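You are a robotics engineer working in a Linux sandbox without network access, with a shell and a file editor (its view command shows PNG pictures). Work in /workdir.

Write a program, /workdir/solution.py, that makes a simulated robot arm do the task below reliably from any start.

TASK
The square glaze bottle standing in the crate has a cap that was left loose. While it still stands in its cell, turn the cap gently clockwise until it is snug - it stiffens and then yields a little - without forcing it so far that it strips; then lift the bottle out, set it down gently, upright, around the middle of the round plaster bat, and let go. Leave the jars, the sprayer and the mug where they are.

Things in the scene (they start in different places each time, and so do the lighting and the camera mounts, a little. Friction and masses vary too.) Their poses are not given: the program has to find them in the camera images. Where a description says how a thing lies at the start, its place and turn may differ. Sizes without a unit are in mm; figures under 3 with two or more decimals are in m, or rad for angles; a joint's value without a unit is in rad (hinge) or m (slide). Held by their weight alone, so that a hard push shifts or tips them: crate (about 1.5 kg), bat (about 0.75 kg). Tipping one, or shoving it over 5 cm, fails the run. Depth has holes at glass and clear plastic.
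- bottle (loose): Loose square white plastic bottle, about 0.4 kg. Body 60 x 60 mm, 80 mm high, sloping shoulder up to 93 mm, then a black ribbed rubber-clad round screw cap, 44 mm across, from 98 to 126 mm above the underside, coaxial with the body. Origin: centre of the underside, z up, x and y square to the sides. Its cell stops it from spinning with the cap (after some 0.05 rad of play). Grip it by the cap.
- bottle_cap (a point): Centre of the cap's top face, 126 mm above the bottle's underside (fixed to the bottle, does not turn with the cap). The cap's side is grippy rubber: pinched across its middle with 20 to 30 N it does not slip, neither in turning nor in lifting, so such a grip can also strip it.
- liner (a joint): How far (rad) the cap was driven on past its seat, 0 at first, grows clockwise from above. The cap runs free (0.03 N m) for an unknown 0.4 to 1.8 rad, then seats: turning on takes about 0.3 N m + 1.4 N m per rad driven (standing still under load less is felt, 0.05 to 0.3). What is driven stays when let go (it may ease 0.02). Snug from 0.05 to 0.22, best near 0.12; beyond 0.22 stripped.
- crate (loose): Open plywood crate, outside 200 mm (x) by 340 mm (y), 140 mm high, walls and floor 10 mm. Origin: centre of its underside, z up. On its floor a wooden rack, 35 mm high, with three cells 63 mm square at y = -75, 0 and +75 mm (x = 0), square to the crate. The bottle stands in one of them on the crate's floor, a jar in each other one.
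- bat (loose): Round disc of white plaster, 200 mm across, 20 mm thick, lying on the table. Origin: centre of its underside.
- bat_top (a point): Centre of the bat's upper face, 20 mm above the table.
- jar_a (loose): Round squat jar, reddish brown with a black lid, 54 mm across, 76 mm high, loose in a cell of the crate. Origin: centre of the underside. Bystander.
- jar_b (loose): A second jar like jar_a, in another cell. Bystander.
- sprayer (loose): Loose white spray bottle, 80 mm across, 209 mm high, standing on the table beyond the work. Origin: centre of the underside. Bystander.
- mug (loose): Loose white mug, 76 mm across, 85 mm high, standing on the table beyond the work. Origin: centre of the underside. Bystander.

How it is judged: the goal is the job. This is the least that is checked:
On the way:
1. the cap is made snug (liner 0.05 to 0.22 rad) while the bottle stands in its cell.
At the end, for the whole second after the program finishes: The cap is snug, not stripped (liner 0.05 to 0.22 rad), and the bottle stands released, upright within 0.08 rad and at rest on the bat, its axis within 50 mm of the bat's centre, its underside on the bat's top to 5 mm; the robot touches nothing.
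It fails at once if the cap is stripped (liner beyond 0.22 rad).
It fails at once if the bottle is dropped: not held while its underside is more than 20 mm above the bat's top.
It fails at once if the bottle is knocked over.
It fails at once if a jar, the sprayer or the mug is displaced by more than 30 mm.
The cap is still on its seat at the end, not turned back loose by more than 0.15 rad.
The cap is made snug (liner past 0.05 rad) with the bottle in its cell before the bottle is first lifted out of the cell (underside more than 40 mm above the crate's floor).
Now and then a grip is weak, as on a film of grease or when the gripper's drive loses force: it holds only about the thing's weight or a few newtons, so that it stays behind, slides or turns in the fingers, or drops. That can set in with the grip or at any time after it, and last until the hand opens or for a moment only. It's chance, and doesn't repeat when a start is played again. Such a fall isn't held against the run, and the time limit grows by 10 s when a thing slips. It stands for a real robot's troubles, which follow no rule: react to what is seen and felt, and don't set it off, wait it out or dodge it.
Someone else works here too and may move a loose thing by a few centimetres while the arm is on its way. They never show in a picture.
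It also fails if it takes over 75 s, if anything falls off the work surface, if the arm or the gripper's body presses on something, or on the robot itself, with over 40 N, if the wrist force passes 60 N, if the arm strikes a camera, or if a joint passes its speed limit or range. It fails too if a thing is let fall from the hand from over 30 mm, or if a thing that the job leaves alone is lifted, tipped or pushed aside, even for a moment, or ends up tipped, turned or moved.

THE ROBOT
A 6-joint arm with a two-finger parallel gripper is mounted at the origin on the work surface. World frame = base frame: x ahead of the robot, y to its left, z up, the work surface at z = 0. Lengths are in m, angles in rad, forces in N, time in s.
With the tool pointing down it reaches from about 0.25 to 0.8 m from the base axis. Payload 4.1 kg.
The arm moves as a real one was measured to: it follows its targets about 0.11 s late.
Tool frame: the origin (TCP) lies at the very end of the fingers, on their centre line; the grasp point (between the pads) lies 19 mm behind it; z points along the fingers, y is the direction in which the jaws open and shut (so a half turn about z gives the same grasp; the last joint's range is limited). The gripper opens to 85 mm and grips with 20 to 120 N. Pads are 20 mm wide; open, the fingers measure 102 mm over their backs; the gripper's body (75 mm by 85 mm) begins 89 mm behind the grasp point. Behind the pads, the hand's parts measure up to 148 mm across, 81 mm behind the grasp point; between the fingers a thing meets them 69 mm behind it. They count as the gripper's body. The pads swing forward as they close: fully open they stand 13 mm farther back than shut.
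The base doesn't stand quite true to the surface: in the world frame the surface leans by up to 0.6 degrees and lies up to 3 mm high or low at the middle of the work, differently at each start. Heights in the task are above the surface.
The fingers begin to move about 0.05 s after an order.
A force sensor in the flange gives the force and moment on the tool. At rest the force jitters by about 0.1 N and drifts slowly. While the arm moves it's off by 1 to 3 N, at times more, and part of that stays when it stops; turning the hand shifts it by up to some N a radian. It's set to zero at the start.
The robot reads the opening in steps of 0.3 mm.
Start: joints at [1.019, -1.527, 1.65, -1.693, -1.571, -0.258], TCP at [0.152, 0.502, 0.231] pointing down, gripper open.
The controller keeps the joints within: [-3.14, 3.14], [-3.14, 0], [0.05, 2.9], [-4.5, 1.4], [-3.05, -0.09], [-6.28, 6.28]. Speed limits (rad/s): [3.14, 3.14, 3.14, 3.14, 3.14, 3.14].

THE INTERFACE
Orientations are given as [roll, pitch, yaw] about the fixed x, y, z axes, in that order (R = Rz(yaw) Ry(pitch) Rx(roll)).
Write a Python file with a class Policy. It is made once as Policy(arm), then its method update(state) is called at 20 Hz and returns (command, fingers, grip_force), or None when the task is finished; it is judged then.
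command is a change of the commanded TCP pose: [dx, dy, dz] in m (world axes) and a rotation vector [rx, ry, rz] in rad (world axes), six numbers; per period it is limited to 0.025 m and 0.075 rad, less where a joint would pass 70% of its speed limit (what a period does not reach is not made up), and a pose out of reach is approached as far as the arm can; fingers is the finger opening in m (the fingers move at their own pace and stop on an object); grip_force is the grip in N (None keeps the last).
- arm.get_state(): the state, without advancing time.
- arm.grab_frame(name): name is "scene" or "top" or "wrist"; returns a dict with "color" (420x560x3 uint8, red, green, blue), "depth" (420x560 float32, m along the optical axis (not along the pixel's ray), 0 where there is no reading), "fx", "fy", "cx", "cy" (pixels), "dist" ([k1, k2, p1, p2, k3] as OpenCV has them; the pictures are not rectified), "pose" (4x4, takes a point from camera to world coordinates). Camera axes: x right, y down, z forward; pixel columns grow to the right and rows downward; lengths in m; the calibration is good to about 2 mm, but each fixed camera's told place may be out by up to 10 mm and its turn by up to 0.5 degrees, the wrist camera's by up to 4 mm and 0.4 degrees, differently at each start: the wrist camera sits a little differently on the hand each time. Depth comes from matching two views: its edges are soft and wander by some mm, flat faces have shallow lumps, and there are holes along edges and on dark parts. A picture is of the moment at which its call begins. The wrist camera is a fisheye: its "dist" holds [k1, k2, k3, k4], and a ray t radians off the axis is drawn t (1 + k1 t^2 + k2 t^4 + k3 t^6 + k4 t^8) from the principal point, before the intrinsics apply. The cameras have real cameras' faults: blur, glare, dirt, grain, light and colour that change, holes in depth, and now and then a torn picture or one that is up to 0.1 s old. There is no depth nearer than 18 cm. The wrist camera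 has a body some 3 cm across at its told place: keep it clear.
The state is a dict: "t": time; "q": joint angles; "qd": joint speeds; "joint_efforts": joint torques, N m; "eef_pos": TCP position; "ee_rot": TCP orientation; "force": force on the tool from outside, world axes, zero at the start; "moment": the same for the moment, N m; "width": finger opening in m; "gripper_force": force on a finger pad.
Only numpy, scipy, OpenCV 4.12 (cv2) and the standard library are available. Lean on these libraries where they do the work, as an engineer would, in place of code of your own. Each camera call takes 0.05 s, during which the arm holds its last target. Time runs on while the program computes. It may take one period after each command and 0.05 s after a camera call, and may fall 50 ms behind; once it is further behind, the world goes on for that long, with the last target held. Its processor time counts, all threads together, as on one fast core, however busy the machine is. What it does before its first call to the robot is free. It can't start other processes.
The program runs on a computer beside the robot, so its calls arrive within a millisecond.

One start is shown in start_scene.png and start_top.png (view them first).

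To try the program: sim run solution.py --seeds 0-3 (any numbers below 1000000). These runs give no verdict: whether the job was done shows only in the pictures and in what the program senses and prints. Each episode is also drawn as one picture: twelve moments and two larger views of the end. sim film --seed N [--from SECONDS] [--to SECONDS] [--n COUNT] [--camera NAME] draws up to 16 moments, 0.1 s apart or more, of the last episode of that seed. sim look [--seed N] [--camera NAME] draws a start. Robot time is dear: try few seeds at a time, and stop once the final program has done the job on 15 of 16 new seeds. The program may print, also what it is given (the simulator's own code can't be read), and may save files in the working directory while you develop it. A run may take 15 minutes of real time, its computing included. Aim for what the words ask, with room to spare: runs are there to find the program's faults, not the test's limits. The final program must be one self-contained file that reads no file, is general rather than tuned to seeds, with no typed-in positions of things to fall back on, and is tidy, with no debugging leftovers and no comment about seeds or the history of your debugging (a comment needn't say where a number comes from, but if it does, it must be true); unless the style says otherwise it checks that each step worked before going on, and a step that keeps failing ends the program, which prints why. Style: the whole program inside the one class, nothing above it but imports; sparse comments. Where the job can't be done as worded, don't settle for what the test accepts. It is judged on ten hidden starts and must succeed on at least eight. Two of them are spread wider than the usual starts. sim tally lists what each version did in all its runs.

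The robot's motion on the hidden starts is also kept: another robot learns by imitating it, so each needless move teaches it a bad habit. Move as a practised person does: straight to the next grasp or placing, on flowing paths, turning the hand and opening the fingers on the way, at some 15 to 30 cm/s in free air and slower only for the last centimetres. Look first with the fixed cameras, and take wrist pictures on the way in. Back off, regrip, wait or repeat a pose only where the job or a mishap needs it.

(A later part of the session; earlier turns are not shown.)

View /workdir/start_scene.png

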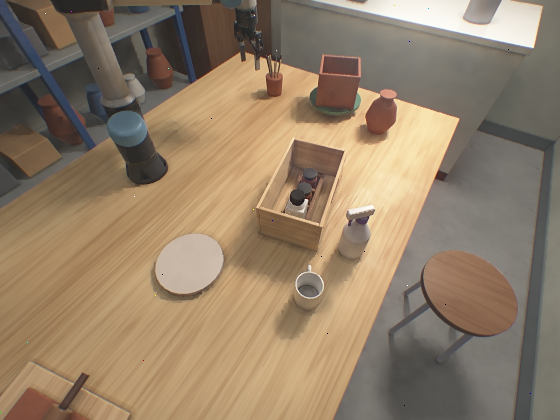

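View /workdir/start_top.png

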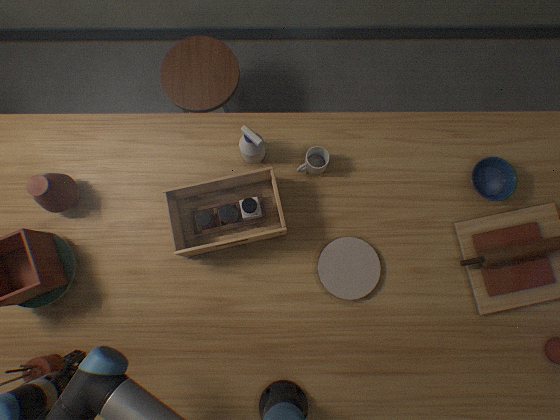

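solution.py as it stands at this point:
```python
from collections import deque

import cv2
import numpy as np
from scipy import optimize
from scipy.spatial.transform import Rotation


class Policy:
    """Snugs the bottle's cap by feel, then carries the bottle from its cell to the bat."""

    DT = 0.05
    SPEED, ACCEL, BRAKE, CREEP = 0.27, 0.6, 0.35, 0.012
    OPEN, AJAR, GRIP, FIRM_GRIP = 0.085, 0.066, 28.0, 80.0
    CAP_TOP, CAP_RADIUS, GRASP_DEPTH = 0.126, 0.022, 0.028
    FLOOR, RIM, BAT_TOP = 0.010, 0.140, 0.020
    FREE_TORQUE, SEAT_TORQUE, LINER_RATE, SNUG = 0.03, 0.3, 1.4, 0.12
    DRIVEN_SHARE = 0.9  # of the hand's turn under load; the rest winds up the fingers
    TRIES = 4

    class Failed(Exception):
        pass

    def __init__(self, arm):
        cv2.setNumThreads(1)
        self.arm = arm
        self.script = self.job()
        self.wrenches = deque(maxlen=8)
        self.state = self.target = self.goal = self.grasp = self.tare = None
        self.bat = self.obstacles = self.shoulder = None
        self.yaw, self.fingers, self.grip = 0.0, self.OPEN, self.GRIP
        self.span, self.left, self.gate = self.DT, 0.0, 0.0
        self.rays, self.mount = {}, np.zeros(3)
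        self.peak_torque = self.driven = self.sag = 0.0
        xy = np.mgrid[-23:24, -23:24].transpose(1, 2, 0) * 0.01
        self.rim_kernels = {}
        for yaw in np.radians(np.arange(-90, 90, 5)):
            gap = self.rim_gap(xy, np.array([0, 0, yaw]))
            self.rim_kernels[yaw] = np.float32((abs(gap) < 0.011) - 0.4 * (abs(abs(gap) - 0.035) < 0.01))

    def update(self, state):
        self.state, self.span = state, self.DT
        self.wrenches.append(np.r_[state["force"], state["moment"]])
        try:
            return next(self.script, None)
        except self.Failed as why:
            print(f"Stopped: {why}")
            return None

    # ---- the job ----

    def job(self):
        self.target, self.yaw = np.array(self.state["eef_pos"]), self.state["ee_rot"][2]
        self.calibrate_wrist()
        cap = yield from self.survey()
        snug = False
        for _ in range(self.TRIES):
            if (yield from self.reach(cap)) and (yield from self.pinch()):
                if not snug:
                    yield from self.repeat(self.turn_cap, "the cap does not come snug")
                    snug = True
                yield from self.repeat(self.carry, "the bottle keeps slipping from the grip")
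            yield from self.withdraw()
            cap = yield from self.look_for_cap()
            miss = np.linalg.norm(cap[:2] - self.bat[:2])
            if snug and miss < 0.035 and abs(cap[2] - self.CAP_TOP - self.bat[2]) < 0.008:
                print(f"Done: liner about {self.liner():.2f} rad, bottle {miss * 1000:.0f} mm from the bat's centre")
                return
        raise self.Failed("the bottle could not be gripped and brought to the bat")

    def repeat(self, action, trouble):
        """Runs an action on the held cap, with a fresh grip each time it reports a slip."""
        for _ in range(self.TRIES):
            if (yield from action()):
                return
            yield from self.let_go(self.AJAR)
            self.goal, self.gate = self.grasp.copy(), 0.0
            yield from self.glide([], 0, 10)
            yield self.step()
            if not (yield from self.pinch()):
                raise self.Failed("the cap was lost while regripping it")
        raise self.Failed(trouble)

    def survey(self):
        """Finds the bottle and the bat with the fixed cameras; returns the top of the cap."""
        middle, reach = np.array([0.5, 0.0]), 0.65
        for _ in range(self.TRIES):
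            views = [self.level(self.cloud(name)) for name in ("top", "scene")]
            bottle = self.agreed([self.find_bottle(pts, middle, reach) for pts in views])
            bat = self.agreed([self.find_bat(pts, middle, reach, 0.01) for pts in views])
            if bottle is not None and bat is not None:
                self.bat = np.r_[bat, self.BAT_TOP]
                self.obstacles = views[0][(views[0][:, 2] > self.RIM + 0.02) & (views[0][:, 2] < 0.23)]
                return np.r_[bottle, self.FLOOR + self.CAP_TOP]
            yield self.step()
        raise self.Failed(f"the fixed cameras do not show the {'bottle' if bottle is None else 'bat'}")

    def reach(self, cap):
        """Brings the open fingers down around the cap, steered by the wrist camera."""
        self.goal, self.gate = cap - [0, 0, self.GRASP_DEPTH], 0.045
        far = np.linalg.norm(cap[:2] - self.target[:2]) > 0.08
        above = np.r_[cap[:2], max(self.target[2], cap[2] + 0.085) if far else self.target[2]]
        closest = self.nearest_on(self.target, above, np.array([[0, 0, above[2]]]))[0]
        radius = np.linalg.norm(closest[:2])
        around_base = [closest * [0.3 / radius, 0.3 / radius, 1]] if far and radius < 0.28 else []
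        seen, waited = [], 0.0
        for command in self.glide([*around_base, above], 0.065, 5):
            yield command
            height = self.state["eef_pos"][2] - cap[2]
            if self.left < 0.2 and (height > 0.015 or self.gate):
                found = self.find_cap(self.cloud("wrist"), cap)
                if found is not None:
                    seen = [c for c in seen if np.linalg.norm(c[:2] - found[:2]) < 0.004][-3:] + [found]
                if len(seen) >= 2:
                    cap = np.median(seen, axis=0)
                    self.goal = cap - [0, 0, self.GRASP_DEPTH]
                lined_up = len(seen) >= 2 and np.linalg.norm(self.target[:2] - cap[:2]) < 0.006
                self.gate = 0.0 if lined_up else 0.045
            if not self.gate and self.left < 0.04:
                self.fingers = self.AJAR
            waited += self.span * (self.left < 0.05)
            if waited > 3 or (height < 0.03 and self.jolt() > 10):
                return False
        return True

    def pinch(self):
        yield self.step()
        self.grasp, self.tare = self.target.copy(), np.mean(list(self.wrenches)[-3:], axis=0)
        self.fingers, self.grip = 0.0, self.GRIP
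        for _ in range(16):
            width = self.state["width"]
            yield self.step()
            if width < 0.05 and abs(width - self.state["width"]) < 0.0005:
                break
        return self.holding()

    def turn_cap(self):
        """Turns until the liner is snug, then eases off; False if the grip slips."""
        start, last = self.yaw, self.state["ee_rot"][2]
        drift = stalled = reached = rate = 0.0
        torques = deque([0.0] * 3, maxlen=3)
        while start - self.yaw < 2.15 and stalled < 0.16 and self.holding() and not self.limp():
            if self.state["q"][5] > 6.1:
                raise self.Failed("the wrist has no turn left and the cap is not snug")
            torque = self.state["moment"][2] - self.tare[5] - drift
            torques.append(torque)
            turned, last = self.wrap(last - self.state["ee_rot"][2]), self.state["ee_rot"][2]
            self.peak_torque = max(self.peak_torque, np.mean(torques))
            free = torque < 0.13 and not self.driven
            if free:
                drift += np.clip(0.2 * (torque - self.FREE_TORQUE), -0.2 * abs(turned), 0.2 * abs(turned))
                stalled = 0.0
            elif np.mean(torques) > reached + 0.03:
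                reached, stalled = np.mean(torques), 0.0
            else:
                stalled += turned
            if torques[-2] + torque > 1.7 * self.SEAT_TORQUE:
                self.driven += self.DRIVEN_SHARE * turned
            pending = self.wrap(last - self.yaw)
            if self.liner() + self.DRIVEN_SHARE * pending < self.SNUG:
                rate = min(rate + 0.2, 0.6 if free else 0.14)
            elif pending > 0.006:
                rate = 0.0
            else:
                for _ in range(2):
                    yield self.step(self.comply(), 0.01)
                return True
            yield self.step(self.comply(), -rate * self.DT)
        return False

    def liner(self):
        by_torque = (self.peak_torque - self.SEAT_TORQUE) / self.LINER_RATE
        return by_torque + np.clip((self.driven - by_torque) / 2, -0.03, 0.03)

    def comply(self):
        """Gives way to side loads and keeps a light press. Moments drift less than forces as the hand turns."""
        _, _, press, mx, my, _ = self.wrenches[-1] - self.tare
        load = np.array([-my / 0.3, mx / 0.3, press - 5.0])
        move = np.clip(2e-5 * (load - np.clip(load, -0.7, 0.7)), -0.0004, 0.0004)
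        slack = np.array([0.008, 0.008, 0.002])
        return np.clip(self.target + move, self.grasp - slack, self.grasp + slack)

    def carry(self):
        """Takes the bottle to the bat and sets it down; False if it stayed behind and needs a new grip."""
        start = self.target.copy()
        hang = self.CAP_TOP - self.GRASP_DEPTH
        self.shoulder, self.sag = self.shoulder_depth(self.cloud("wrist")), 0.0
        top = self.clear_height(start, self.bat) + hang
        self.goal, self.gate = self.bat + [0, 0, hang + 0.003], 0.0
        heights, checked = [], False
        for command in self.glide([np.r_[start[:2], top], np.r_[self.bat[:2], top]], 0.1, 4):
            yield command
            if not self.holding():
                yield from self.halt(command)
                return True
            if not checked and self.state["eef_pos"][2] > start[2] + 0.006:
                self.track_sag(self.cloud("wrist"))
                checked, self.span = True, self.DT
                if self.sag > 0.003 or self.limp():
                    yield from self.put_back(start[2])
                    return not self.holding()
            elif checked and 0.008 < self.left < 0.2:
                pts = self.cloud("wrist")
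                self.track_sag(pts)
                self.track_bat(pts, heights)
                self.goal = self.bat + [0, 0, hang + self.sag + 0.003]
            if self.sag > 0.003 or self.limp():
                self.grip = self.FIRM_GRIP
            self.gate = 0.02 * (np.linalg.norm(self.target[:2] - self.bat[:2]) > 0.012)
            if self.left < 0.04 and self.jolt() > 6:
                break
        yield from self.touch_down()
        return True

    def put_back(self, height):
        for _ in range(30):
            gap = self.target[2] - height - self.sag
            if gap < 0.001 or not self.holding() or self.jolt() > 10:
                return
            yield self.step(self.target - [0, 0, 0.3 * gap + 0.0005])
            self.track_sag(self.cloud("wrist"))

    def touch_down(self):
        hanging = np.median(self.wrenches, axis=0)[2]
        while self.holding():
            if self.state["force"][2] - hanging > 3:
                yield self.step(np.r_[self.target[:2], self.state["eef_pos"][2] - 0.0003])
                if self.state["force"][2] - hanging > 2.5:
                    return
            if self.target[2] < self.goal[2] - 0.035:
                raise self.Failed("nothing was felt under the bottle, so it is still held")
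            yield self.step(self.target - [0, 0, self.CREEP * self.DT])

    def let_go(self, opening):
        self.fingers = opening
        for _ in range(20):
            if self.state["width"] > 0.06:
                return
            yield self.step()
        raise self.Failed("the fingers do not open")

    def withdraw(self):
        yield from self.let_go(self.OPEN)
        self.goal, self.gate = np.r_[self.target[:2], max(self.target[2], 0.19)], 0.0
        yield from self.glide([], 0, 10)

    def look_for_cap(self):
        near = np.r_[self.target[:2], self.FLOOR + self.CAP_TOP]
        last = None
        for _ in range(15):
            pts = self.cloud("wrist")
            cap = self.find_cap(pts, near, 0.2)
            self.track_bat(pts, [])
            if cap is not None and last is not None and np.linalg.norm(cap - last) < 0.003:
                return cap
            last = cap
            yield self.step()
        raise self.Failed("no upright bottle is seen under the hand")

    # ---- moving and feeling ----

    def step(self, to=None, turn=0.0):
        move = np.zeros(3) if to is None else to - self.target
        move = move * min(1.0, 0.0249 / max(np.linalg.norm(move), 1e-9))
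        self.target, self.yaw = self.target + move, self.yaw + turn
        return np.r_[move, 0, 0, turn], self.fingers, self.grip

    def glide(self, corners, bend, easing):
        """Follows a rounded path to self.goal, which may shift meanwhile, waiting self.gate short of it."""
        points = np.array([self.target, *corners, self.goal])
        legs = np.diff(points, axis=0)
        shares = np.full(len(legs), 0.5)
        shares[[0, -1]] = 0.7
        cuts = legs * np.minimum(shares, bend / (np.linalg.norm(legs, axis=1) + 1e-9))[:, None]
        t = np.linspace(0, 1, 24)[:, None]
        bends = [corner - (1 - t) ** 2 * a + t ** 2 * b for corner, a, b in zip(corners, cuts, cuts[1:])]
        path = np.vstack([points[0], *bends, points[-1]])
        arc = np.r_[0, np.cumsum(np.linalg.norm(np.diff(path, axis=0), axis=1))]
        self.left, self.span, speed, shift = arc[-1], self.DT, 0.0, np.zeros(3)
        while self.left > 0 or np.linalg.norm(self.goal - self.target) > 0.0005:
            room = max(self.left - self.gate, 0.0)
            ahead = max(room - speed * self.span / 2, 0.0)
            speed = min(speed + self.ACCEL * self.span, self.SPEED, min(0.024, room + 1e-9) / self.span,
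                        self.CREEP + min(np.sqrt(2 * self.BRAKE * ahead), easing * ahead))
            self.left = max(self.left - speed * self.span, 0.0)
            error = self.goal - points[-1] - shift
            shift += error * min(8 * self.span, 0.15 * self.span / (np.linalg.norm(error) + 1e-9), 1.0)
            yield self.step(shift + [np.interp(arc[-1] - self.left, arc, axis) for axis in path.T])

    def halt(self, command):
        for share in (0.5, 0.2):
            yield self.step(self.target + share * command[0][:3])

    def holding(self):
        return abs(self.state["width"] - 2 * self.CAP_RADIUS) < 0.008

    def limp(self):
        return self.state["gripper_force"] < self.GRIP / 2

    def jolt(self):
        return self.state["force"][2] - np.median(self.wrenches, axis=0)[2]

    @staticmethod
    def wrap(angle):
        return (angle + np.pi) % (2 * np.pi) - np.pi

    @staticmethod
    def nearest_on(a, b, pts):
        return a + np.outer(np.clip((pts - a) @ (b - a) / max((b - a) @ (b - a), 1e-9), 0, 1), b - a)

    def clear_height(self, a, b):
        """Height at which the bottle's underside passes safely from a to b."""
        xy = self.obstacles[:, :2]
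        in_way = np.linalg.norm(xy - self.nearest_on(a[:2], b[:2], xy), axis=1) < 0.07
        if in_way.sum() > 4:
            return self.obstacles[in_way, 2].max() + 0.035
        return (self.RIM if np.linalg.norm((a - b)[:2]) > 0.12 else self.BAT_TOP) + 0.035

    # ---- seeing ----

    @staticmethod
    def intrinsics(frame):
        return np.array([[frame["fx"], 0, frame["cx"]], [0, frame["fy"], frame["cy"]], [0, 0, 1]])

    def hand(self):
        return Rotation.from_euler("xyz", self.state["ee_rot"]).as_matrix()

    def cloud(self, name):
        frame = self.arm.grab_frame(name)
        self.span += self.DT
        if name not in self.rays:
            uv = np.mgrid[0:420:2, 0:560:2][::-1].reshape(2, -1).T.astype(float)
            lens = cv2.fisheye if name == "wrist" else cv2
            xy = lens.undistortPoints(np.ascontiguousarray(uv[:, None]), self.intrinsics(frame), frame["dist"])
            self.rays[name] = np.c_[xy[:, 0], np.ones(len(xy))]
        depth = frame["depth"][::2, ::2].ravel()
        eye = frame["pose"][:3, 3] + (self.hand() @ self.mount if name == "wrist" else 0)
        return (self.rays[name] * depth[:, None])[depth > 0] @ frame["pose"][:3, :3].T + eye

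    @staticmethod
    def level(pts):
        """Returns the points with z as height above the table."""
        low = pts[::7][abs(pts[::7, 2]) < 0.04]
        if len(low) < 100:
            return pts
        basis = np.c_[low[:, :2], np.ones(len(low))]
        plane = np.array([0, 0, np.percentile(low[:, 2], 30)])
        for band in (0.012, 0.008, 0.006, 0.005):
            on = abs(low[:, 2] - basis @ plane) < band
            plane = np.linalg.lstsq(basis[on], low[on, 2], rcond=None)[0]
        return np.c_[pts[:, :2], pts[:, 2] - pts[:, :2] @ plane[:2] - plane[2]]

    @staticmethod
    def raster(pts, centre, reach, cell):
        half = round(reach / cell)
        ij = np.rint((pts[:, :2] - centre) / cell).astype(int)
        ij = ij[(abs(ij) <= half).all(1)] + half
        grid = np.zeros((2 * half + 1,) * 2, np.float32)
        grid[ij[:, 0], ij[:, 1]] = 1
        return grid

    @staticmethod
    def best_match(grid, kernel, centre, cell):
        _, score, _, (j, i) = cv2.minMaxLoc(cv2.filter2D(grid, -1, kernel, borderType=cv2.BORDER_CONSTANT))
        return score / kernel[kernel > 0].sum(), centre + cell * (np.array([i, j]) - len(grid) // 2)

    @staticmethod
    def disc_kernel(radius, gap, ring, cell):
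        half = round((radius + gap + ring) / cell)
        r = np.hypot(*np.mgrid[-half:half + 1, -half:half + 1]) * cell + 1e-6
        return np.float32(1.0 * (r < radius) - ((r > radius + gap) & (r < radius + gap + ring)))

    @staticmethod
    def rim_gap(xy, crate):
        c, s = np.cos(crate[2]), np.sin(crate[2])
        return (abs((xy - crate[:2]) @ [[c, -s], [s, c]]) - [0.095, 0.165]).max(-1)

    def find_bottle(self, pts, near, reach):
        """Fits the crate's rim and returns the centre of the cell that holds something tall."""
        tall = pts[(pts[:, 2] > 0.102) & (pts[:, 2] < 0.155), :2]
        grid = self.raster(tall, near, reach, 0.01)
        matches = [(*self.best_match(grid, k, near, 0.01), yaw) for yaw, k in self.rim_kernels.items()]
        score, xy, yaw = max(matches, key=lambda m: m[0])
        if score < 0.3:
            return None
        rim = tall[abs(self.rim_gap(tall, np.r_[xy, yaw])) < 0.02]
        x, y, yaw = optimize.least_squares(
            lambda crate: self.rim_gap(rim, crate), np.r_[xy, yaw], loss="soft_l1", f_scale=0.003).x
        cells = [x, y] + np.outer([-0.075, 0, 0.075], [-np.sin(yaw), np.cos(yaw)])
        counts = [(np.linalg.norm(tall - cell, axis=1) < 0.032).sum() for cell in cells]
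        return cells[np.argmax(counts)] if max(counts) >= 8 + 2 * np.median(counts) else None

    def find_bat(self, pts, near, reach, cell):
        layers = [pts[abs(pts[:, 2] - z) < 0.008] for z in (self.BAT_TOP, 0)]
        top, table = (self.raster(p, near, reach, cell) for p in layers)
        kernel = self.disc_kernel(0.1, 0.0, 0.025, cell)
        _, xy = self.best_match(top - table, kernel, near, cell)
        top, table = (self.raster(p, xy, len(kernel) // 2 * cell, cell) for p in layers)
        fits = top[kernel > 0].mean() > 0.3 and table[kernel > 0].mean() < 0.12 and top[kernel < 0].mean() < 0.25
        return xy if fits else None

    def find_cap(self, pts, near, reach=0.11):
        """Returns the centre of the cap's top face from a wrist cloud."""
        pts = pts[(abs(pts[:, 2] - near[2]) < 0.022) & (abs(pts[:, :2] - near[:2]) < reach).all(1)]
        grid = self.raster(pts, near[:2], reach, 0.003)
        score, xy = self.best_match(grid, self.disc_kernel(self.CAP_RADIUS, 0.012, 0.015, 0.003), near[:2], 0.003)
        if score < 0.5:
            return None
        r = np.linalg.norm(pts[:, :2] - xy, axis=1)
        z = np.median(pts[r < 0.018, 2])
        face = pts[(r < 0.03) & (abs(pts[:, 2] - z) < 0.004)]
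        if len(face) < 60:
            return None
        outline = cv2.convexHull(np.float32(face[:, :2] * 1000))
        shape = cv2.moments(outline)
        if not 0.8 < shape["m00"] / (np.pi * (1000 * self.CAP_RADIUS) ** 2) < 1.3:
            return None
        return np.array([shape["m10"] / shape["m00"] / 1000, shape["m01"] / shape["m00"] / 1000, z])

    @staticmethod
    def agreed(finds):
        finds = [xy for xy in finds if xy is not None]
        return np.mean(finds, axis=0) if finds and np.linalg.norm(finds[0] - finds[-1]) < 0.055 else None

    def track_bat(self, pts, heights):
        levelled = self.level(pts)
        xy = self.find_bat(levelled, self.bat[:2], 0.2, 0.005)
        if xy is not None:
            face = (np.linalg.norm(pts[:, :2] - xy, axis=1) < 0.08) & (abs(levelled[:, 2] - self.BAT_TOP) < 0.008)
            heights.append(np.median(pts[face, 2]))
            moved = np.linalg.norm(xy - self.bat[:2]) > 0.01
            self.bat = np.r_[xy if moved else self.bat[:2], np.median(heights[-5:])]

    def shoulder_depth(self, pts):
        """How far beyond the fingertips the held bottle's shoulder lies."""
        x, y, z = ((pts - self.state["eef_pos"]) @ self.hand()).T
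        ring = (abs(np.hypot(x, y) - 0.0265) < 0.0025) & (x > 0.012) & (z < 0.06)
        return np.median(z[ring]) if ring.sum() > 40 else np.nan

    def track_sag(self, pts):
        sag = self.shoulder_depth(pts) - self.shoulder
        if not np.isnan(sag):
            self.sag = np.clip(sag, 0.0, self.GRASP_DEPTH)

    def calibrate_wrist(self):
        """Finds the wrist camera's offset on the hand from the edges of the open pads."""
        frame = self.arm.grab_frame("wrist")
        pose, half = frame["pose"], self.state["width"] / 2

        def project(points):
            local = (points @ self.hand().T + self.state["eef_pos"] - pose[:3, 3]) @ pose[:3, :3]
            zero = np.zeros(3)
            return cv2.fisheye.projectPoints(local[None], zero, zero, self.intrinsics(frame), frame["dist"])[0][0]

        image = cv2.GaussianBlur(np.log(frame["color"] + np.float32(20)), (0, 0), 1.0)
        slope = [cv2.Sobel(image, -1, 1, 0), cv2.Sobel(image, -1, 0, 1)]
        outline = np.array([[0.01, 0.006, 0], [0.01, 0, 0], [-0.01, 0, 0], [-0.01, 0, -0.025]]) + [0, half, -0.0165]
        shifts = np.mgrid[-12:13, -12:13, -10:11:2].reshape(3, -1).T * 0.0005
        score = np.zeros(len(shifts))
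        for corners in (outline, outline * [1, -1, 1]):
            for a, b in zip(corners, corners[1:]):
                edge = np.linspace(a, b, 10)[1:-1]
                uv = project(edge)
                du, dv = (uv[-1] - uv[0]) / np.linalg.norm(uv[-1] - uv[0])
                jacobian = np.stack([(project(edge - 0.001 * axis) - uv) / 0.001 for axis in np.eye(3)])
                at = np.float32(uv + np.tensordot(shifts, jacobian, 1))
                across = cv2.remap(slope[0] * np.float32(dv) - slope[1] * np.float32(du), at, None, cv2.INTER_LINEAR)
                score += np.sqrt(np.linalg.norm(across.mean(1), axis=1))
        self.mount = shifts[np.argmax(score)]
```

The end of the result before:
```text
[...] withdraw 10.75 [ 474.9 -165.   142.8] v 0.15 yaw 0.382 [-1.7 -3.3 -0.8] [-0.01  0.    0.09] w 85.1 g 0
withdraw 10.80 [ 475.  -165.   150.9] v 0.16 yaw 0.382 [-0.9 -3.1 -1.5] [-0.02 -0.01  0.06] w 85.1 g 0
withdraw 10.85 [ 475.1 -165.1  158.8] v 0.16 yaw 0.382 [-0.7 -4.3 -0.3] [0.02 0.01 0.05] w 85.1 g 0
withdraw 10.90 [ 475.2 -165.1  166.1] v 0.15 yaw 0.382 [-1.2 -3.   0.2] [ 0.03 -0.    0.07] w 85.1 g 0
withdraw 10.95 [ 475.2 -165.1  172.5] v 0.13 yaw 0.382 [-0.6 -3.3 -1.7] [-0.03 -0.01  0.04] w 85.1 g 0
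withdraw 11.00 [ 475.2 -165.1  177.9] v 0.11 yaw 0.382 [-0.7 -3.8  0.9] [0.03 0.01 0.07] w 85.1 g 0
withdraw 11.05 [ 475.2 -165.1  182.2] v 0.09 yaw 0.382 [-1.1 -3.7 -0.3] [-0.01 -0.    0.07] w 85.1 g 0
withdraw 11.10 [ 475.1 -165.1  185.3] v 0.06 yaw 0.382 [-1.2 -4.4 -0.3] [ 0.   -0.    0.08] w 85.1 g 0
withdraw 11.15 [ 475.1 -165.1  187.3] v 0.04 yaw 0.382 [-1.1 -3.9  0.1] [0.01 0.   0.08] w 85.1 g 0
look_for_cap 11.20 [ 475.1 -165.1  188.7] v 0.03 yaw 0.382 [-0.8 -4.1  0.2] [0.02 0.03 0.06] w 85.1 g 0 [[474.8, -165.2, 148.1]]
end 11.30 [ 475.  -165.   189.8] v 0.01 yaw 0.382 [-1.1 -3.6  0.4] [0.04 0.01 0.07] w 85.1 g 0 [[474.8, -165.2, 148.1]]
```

```bash
cd /workdir; python3 - <<'E'
s=open('solution.py').read()
def R(a,b):
    global s
    assert s.count(a)==1,a
    s=s.replace(a,b)
R('''                if self.sag > 0.003 or self.limp():
                    yield from self.put_back(start[2])
                    return not self.holding()
''','')
R('''            if self.sag > 0.003 or self.limp():
                self.grip = self.FIRM_GRIP
''','''            if self.sag > 0.003 or self.limp():
                if np.linalg.norm(self.target[:2] - start[:2]) < 0.001:
                    yield from self.put_back(start[2])
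                    return not self.holding()
                self.grip = self.FIRM_GRIP
''')
R('''        self.span, self.left, self.gate = self.DT, 0.0, 0.0
''','''        self.span = self.DT  # time since the last command, pictures included
        self.left = self.gate = 0.0
''')
R('''        """Takes the bottle to the bat and sets it down; False if it stayed behind and needs a new grip."""''','''        """Takes the bottle to the bat; False if it had to be put back for a new grip, True if it is down or lost."""''')
open('solution.py','w').write(s)
E
(cat solution.py devtail.py; echo "MODE='lift'"; cat inject.py) > inj.py; sim run inj.py --seeds 25; sim run solution.py --seeds 1000-1007
```

```text
seed 25: ran (14.2 s)
  peaks (forces smoothed over 0.04 s; joint_speed as a share of its limit): {'wrist_N': 8.94, 'joint_speed': 0.22}
  printed:
    inject lift 6.9
    Done: liner about 0.12 rad, bottle 1 mm from the bat's centre
    3822 reach@0.0 pinch@3.4 turn_cap@3.8 carry@6.9 put_back@7.2 end@7.3 pinch@8.0 carry@8.3 touch_down@11.3 withdraw@11.7 look_for_cap@12.7 end@12.8
    turn 1.44 A 0.126 B 0.109 drift [ 0.   0.1 -0.1] mount [1.5 3.  1. ] shoulder 0.01715328628466653
seed 25 drawn, picture: /workdir/pics/film_35_25.png
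1 run
seed 1000: ran (13.85 s)
  peaks (forces smoothed over 0.04 s; joint_speed as a share of its limit): {'wrist_N': 7.49, 'joint_speed': 0.31}; upsets: ['bat was moved 30 mm at 9.6 s']
  printed:
    Done: liner about 0.12 rad, bottle 1 mm from the bat's centre
seed 1001: ran (11.7 s)
  peaks (forces smoothed over 0.04 s; joint_speed as a share of its limit): {'wrist_N': 7.06, 'joint_speed': 0.23}; upsets: ['bat was moved 31 mm at 8.1 s']
  printed:
    Done: liner about 0.12 rad, bottle 1 mm from the bat's centre
seed 1002: ran (14.15 s)
  peaks (forces smoothed over 0.04 s; joint_speed as a share of its limit): {'wrist_N': 8.69, 'joint_speed': 0.25}
  printed:
    Done: liner about 0.12 rad, bottle 1 mm from the bat's centre
seed 1003: ran (13.45 s)
  peaks (forces smoothed over 0.04 s; joint_speed as a share of its limit): {'wrist_N': 6.37, 'joint_speed': 0.22}; upsets: ['bat was moved 34 mm at 9.5 s']
  printed:
    Done: liner about 0.12 rad, bottle 1 mm from the bat's centre
seed 1004: ran (11.5 s)
  peaks (forces smoothed over 0.04 s; joint_speed as a share of its limit): {'wrist_N': 8.78, 'joint_speed': 0.23}; upsets: ['bat was moved 32 mm at 7.7 s']
  printed:
    Done: liner about 0.12 rad, bottle 1 mm from the bat's centre
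seed 1005: ran (13.2 s)
  peaks (forces smoothed over 0.04 s; joint_speed as a share of its limit): {'wrist_N': 7.23, 'joint_speed': 0.22}
  printed:
    Done: liner about 0.12 rad, bottle 1 mm from the bat's centre
seed 1006: ran (13.05 s)
  peaks (forces smoothed over 0.04 s; joint_speed as a share of its limit): {'wrist_N': 9.58, 'joint_speed': 0.28}; upsets: ['bat was moved 27 mm at 9.3 s']
  printed:
    Done: liner about 0.12 rad, bottle 1 mm from the bat's centre
seed 1007: ran (13.8 s)
  peaks (forces smoothed over 0.04 s; joint_speed as a share of its limit): {'wrist_N': 9.16, 'joint_speed': 0.23}; upsets: ['bat was moved 19 mm at 1.7 s']
  printed:
    Done: liner about 0.12 rad, bottle 1 mm from the bat's centre
seed 1000 drawn, picture: /workdir/pics/film_43_1000.png
seed 1001 drawn, picture: /workdir/pics/film_43_1001.png
seed 1002 drawn, picture: /workdir/pics/film_43_1002.png
seed 1003 drawn, picture: /workdir/pics/film_43_1003.png
seed 1004 drawn, picture: /workdir/pics/film_43_1004.png
seed 1005 drawn, picture: /workdir/pics/film_43_1005.png
seed 1006 drawn, picture: /workdir/pics/film_43_1006.png
seed 1007 drawn, picture: /workdir/pics/film_43_1007.png
8 run
```

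```bash
cd /workdir; sim run solution.py --seeds 1008-1015 | grep -v drawn; python3 - <<'E'
import cv2,glob,numpy as np
fs=[sorted(glob.glob(f'pics/film_*_{s}.png'))[-1] for s in range(1000,1016)]
im=[cv2.resize(cv2.imread(f)[675:],None,fx=.55,fy=.55,interpolation=cv2.INTER_AREA) for f in fs]
im+= [im[0]*0]*2
cv2.imwrite('pics/ends.png',np.vstack([np.hstack(im[i:i+3]) for i in range(0,18,3)]))
E
sim tally
```

View /workdir/pics/ends.png

```text
seed 1008: ran (14.6 s)
  peaks (forces smoothed over 0.04 s; joint_speed as a share of its limit): {'wrist_N': 13.42, 'joint_speed': 0.26}; upsets: ['bat was moved 19 mm at 1.6 s']
  printed:
    Done: liner about 0.12 rad, bottle 1 mm from the bat's centre
seed 1009: ran (13.5 s)
  peaks (forces smoothed over 0.04 s; joint_speed as a share of its limit): {'wrist_N': 8.21, 'joint_speed': 0.25}; upsets: ['bat was moved 32 mm at 9.7 s']
  printed:
    Done: liner about 0.12 rad, bottle 1 mm from the bat's centre
seed 1010: ran (14.0 s)
  peaks (forces smoothed over 0.04 s; joint_speed as a share of its limit): {'wrist_N': 9.68, 'joint_speed': 0.23}
  printed:
    Done: liner about 0.12 rad, bottle 0 mm from the bat's centre
seed 1011: ran (14.5 s)
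  peaks (forces smoothed over 0.04 s; joint_speed as a share of its limit): {'wrist_N': 8.64, 'joint_speed': 0.28}; upsets: ['bat was moved 32 mm at 10.7 s']
  printed:
    Done: liner about 0.12 rad, bottle 0 mm from the bat's centre
seed 1012: ran (13.2 s)
  peaks (forces smoothed over 0.04 s; joint_speed as a share of its limit): {'wrist_N': 9.33, 'joint_speed': 0.22}
  printed:
    Done: liner about 0.13 rad, bottle 1 mm from the bat's centre
seed 1013: ran (13.5 s)
  peaks (forces smoothed over 0.04 s; joint_speed as a share of its limit): {'wrist_N': 9.1, 'joint_speed': 0.22}; upsets: ['bat was moved 30 mm at 9.8 s']
  printed:
    Done: liner about 0.12 rad, bottle 1 mm from the bat's centre
seed 1014: ran (14.35 s)
  peaks (forces smoothed over 0.04 s; joint_speed as a share of its limit): {'wrist_N': 5.98, 'joint_speed': 0.23}
  printed:
    Done: liner about 0.12 rad, bottle 9 mm from the bat's centre
seed 1015: ran (13.8 s)
  peaks (forces smoothed over 0.04 s; joint_speed as a share of its limit): {'wrist_N': 7.13, 'joint_speed': 0.3}; upsets: ['bat was moved 29 mm at 10.0 s']
  printed:
    Done: liner about 0.12 rad, bottle 1 mm from the bat's centre
8 run
version 1, probe.py: 12 runs, on seeds 0-11; peak wrist force 0 N, highest fall 0 mm, largest shift of a thing to be left alone 0 mm
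version 2, proto.py: 3 runs, on seeds 0-2; peak wrist force 17 N, highest fall 0 mm, largest shift of a thing to be left alone 2 mm
version 3, dev.py: 4 runs, on seeds 0-3; peak wrist force 11 N, highest fall 0 mm, largest shift of a thing to be left alone 0 mm
version 4, dev.py: 10 runs, on seeds 12-21; peak wrist force 12 N, highest fall 0 mm, largest shift of a thing to be left alone 0 mm
version 5, inj.py: 1 runs, on seeds 22; peak wrist force 8 N, highest fall 0 mm, largest shift of a thing to be left alone 0 mm
version 6, inj.py: 1 runs, on seeds 23; peak wrist force 9 N, highest fall 0 mm, largest shift of a thing to be left alone 0 mm
version 7, inj.py: 1 runs, on seeds 24; peak wrist force 10 N, highest fall 21 mm, largest shift of a thing to be left alone 0 mm
version 8, inj.py: 1 runs, on seeds 22; peak wrist force 8 N, highest fall 0 mm, largest shift of a thing to be left alone 0 mm
version 9, inj.py: 1 runs, on seeds 23; peak wrist force 8 N, highest fall 0 mm, largest shift of a thing to be left alone 0 mm
version 10, inj.py: 1 runs, on seeds 25; peak wrist force 9 N, highest fall 0 mm, largest shift of a thing to be left alone 0 mm
version 11, solution.py as it stands: 16 runs, on seeds 1000-1015; peak wrist force 13 N, highest fall 0 mm, largest shift of a thing to be left alone 0 mm
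```

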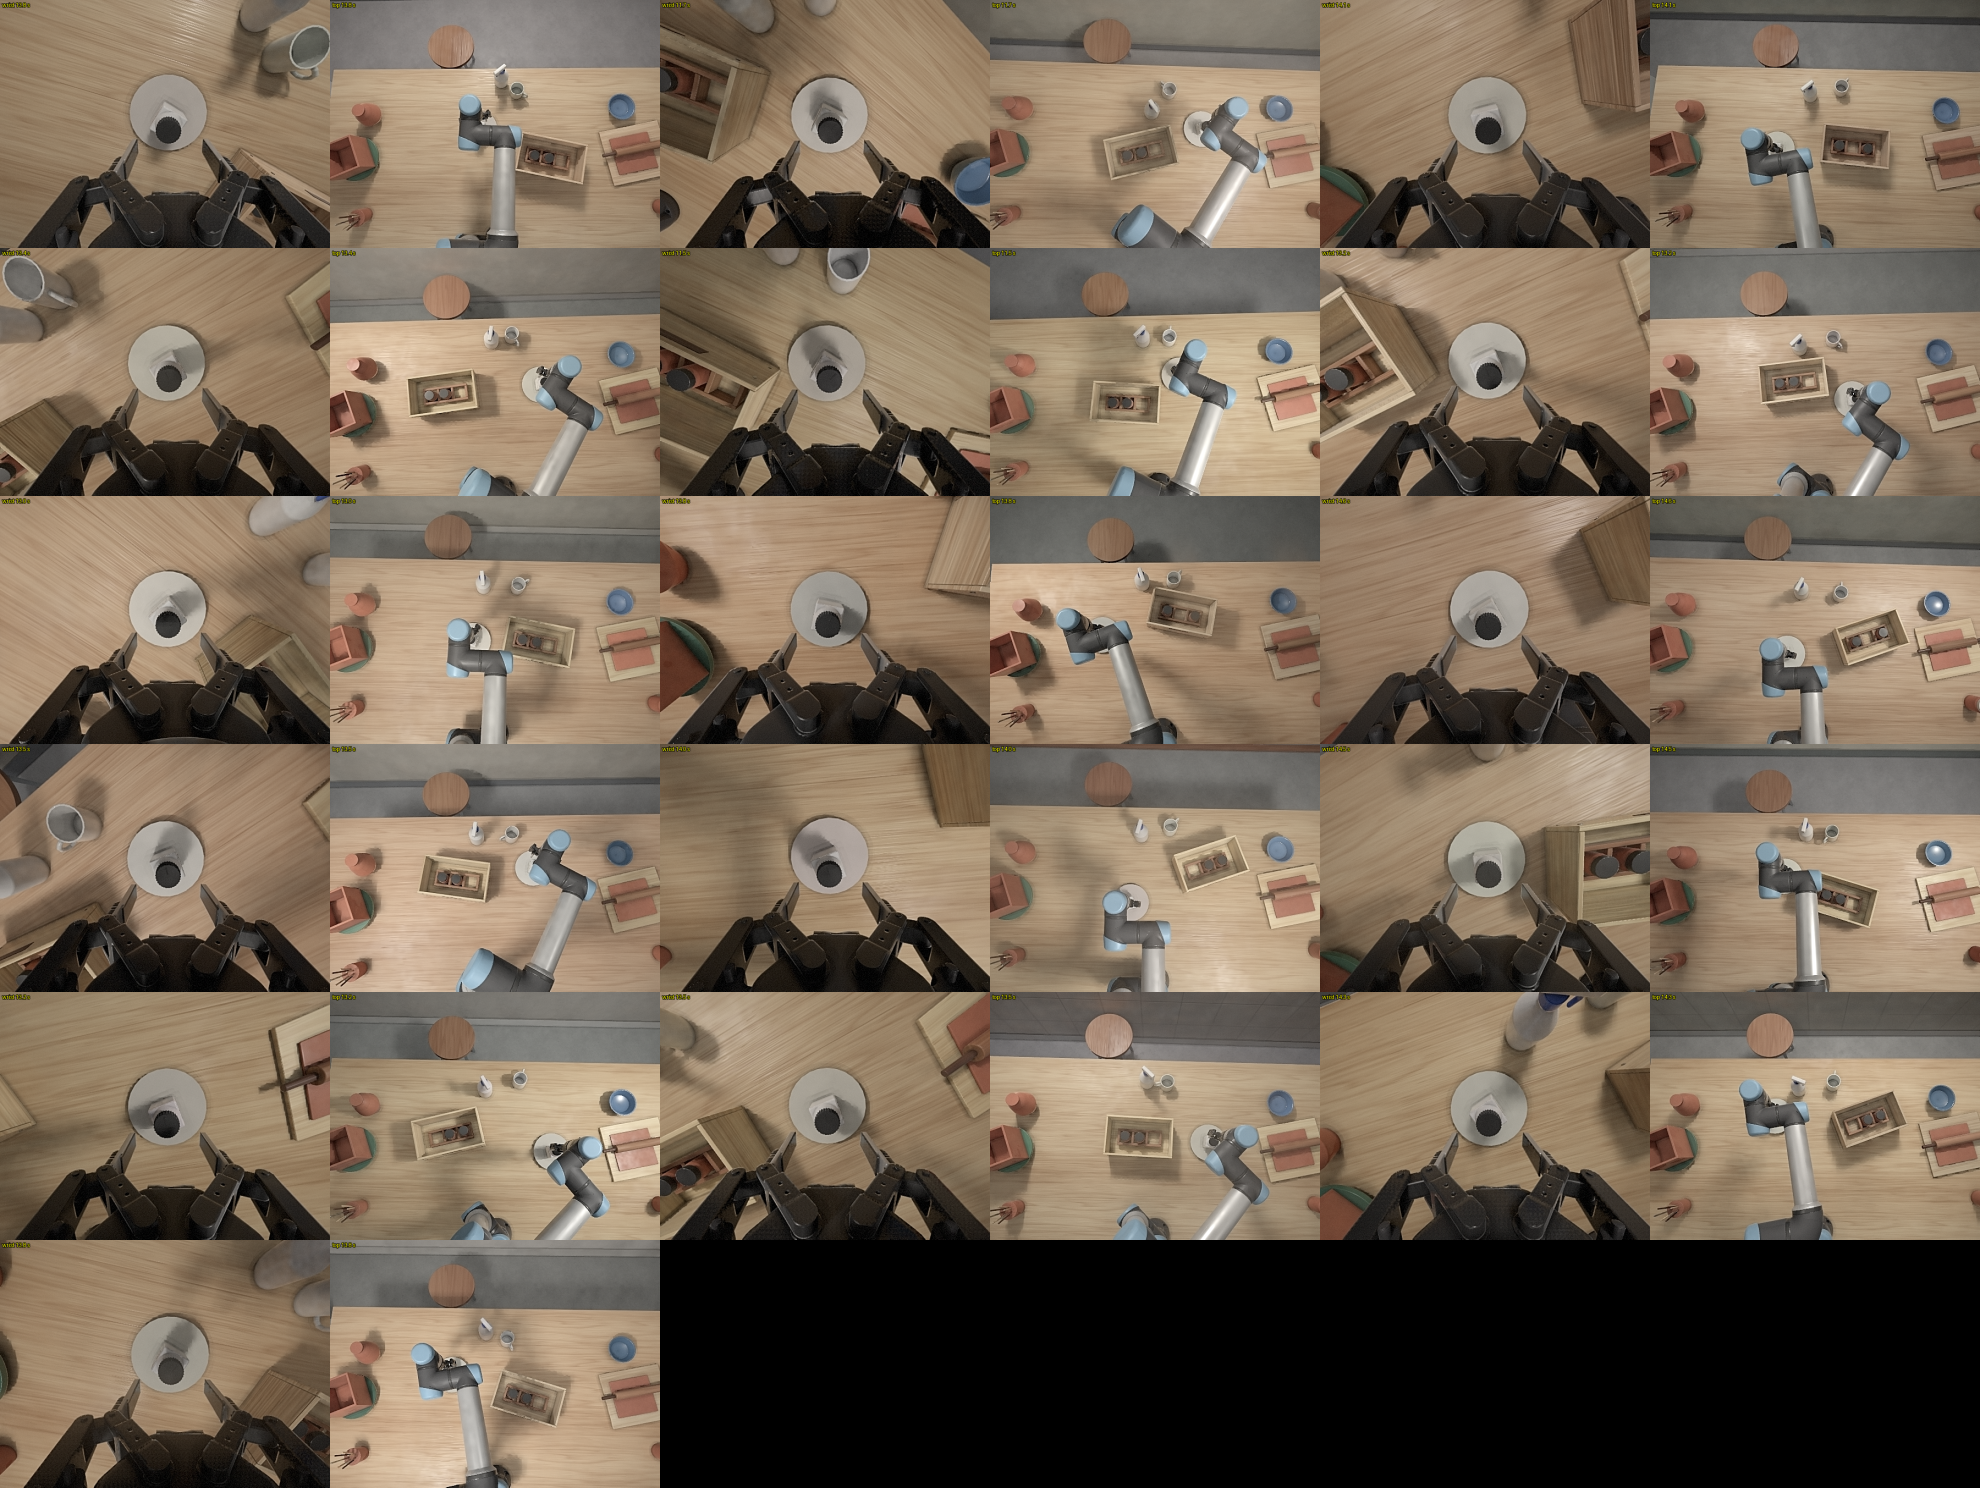

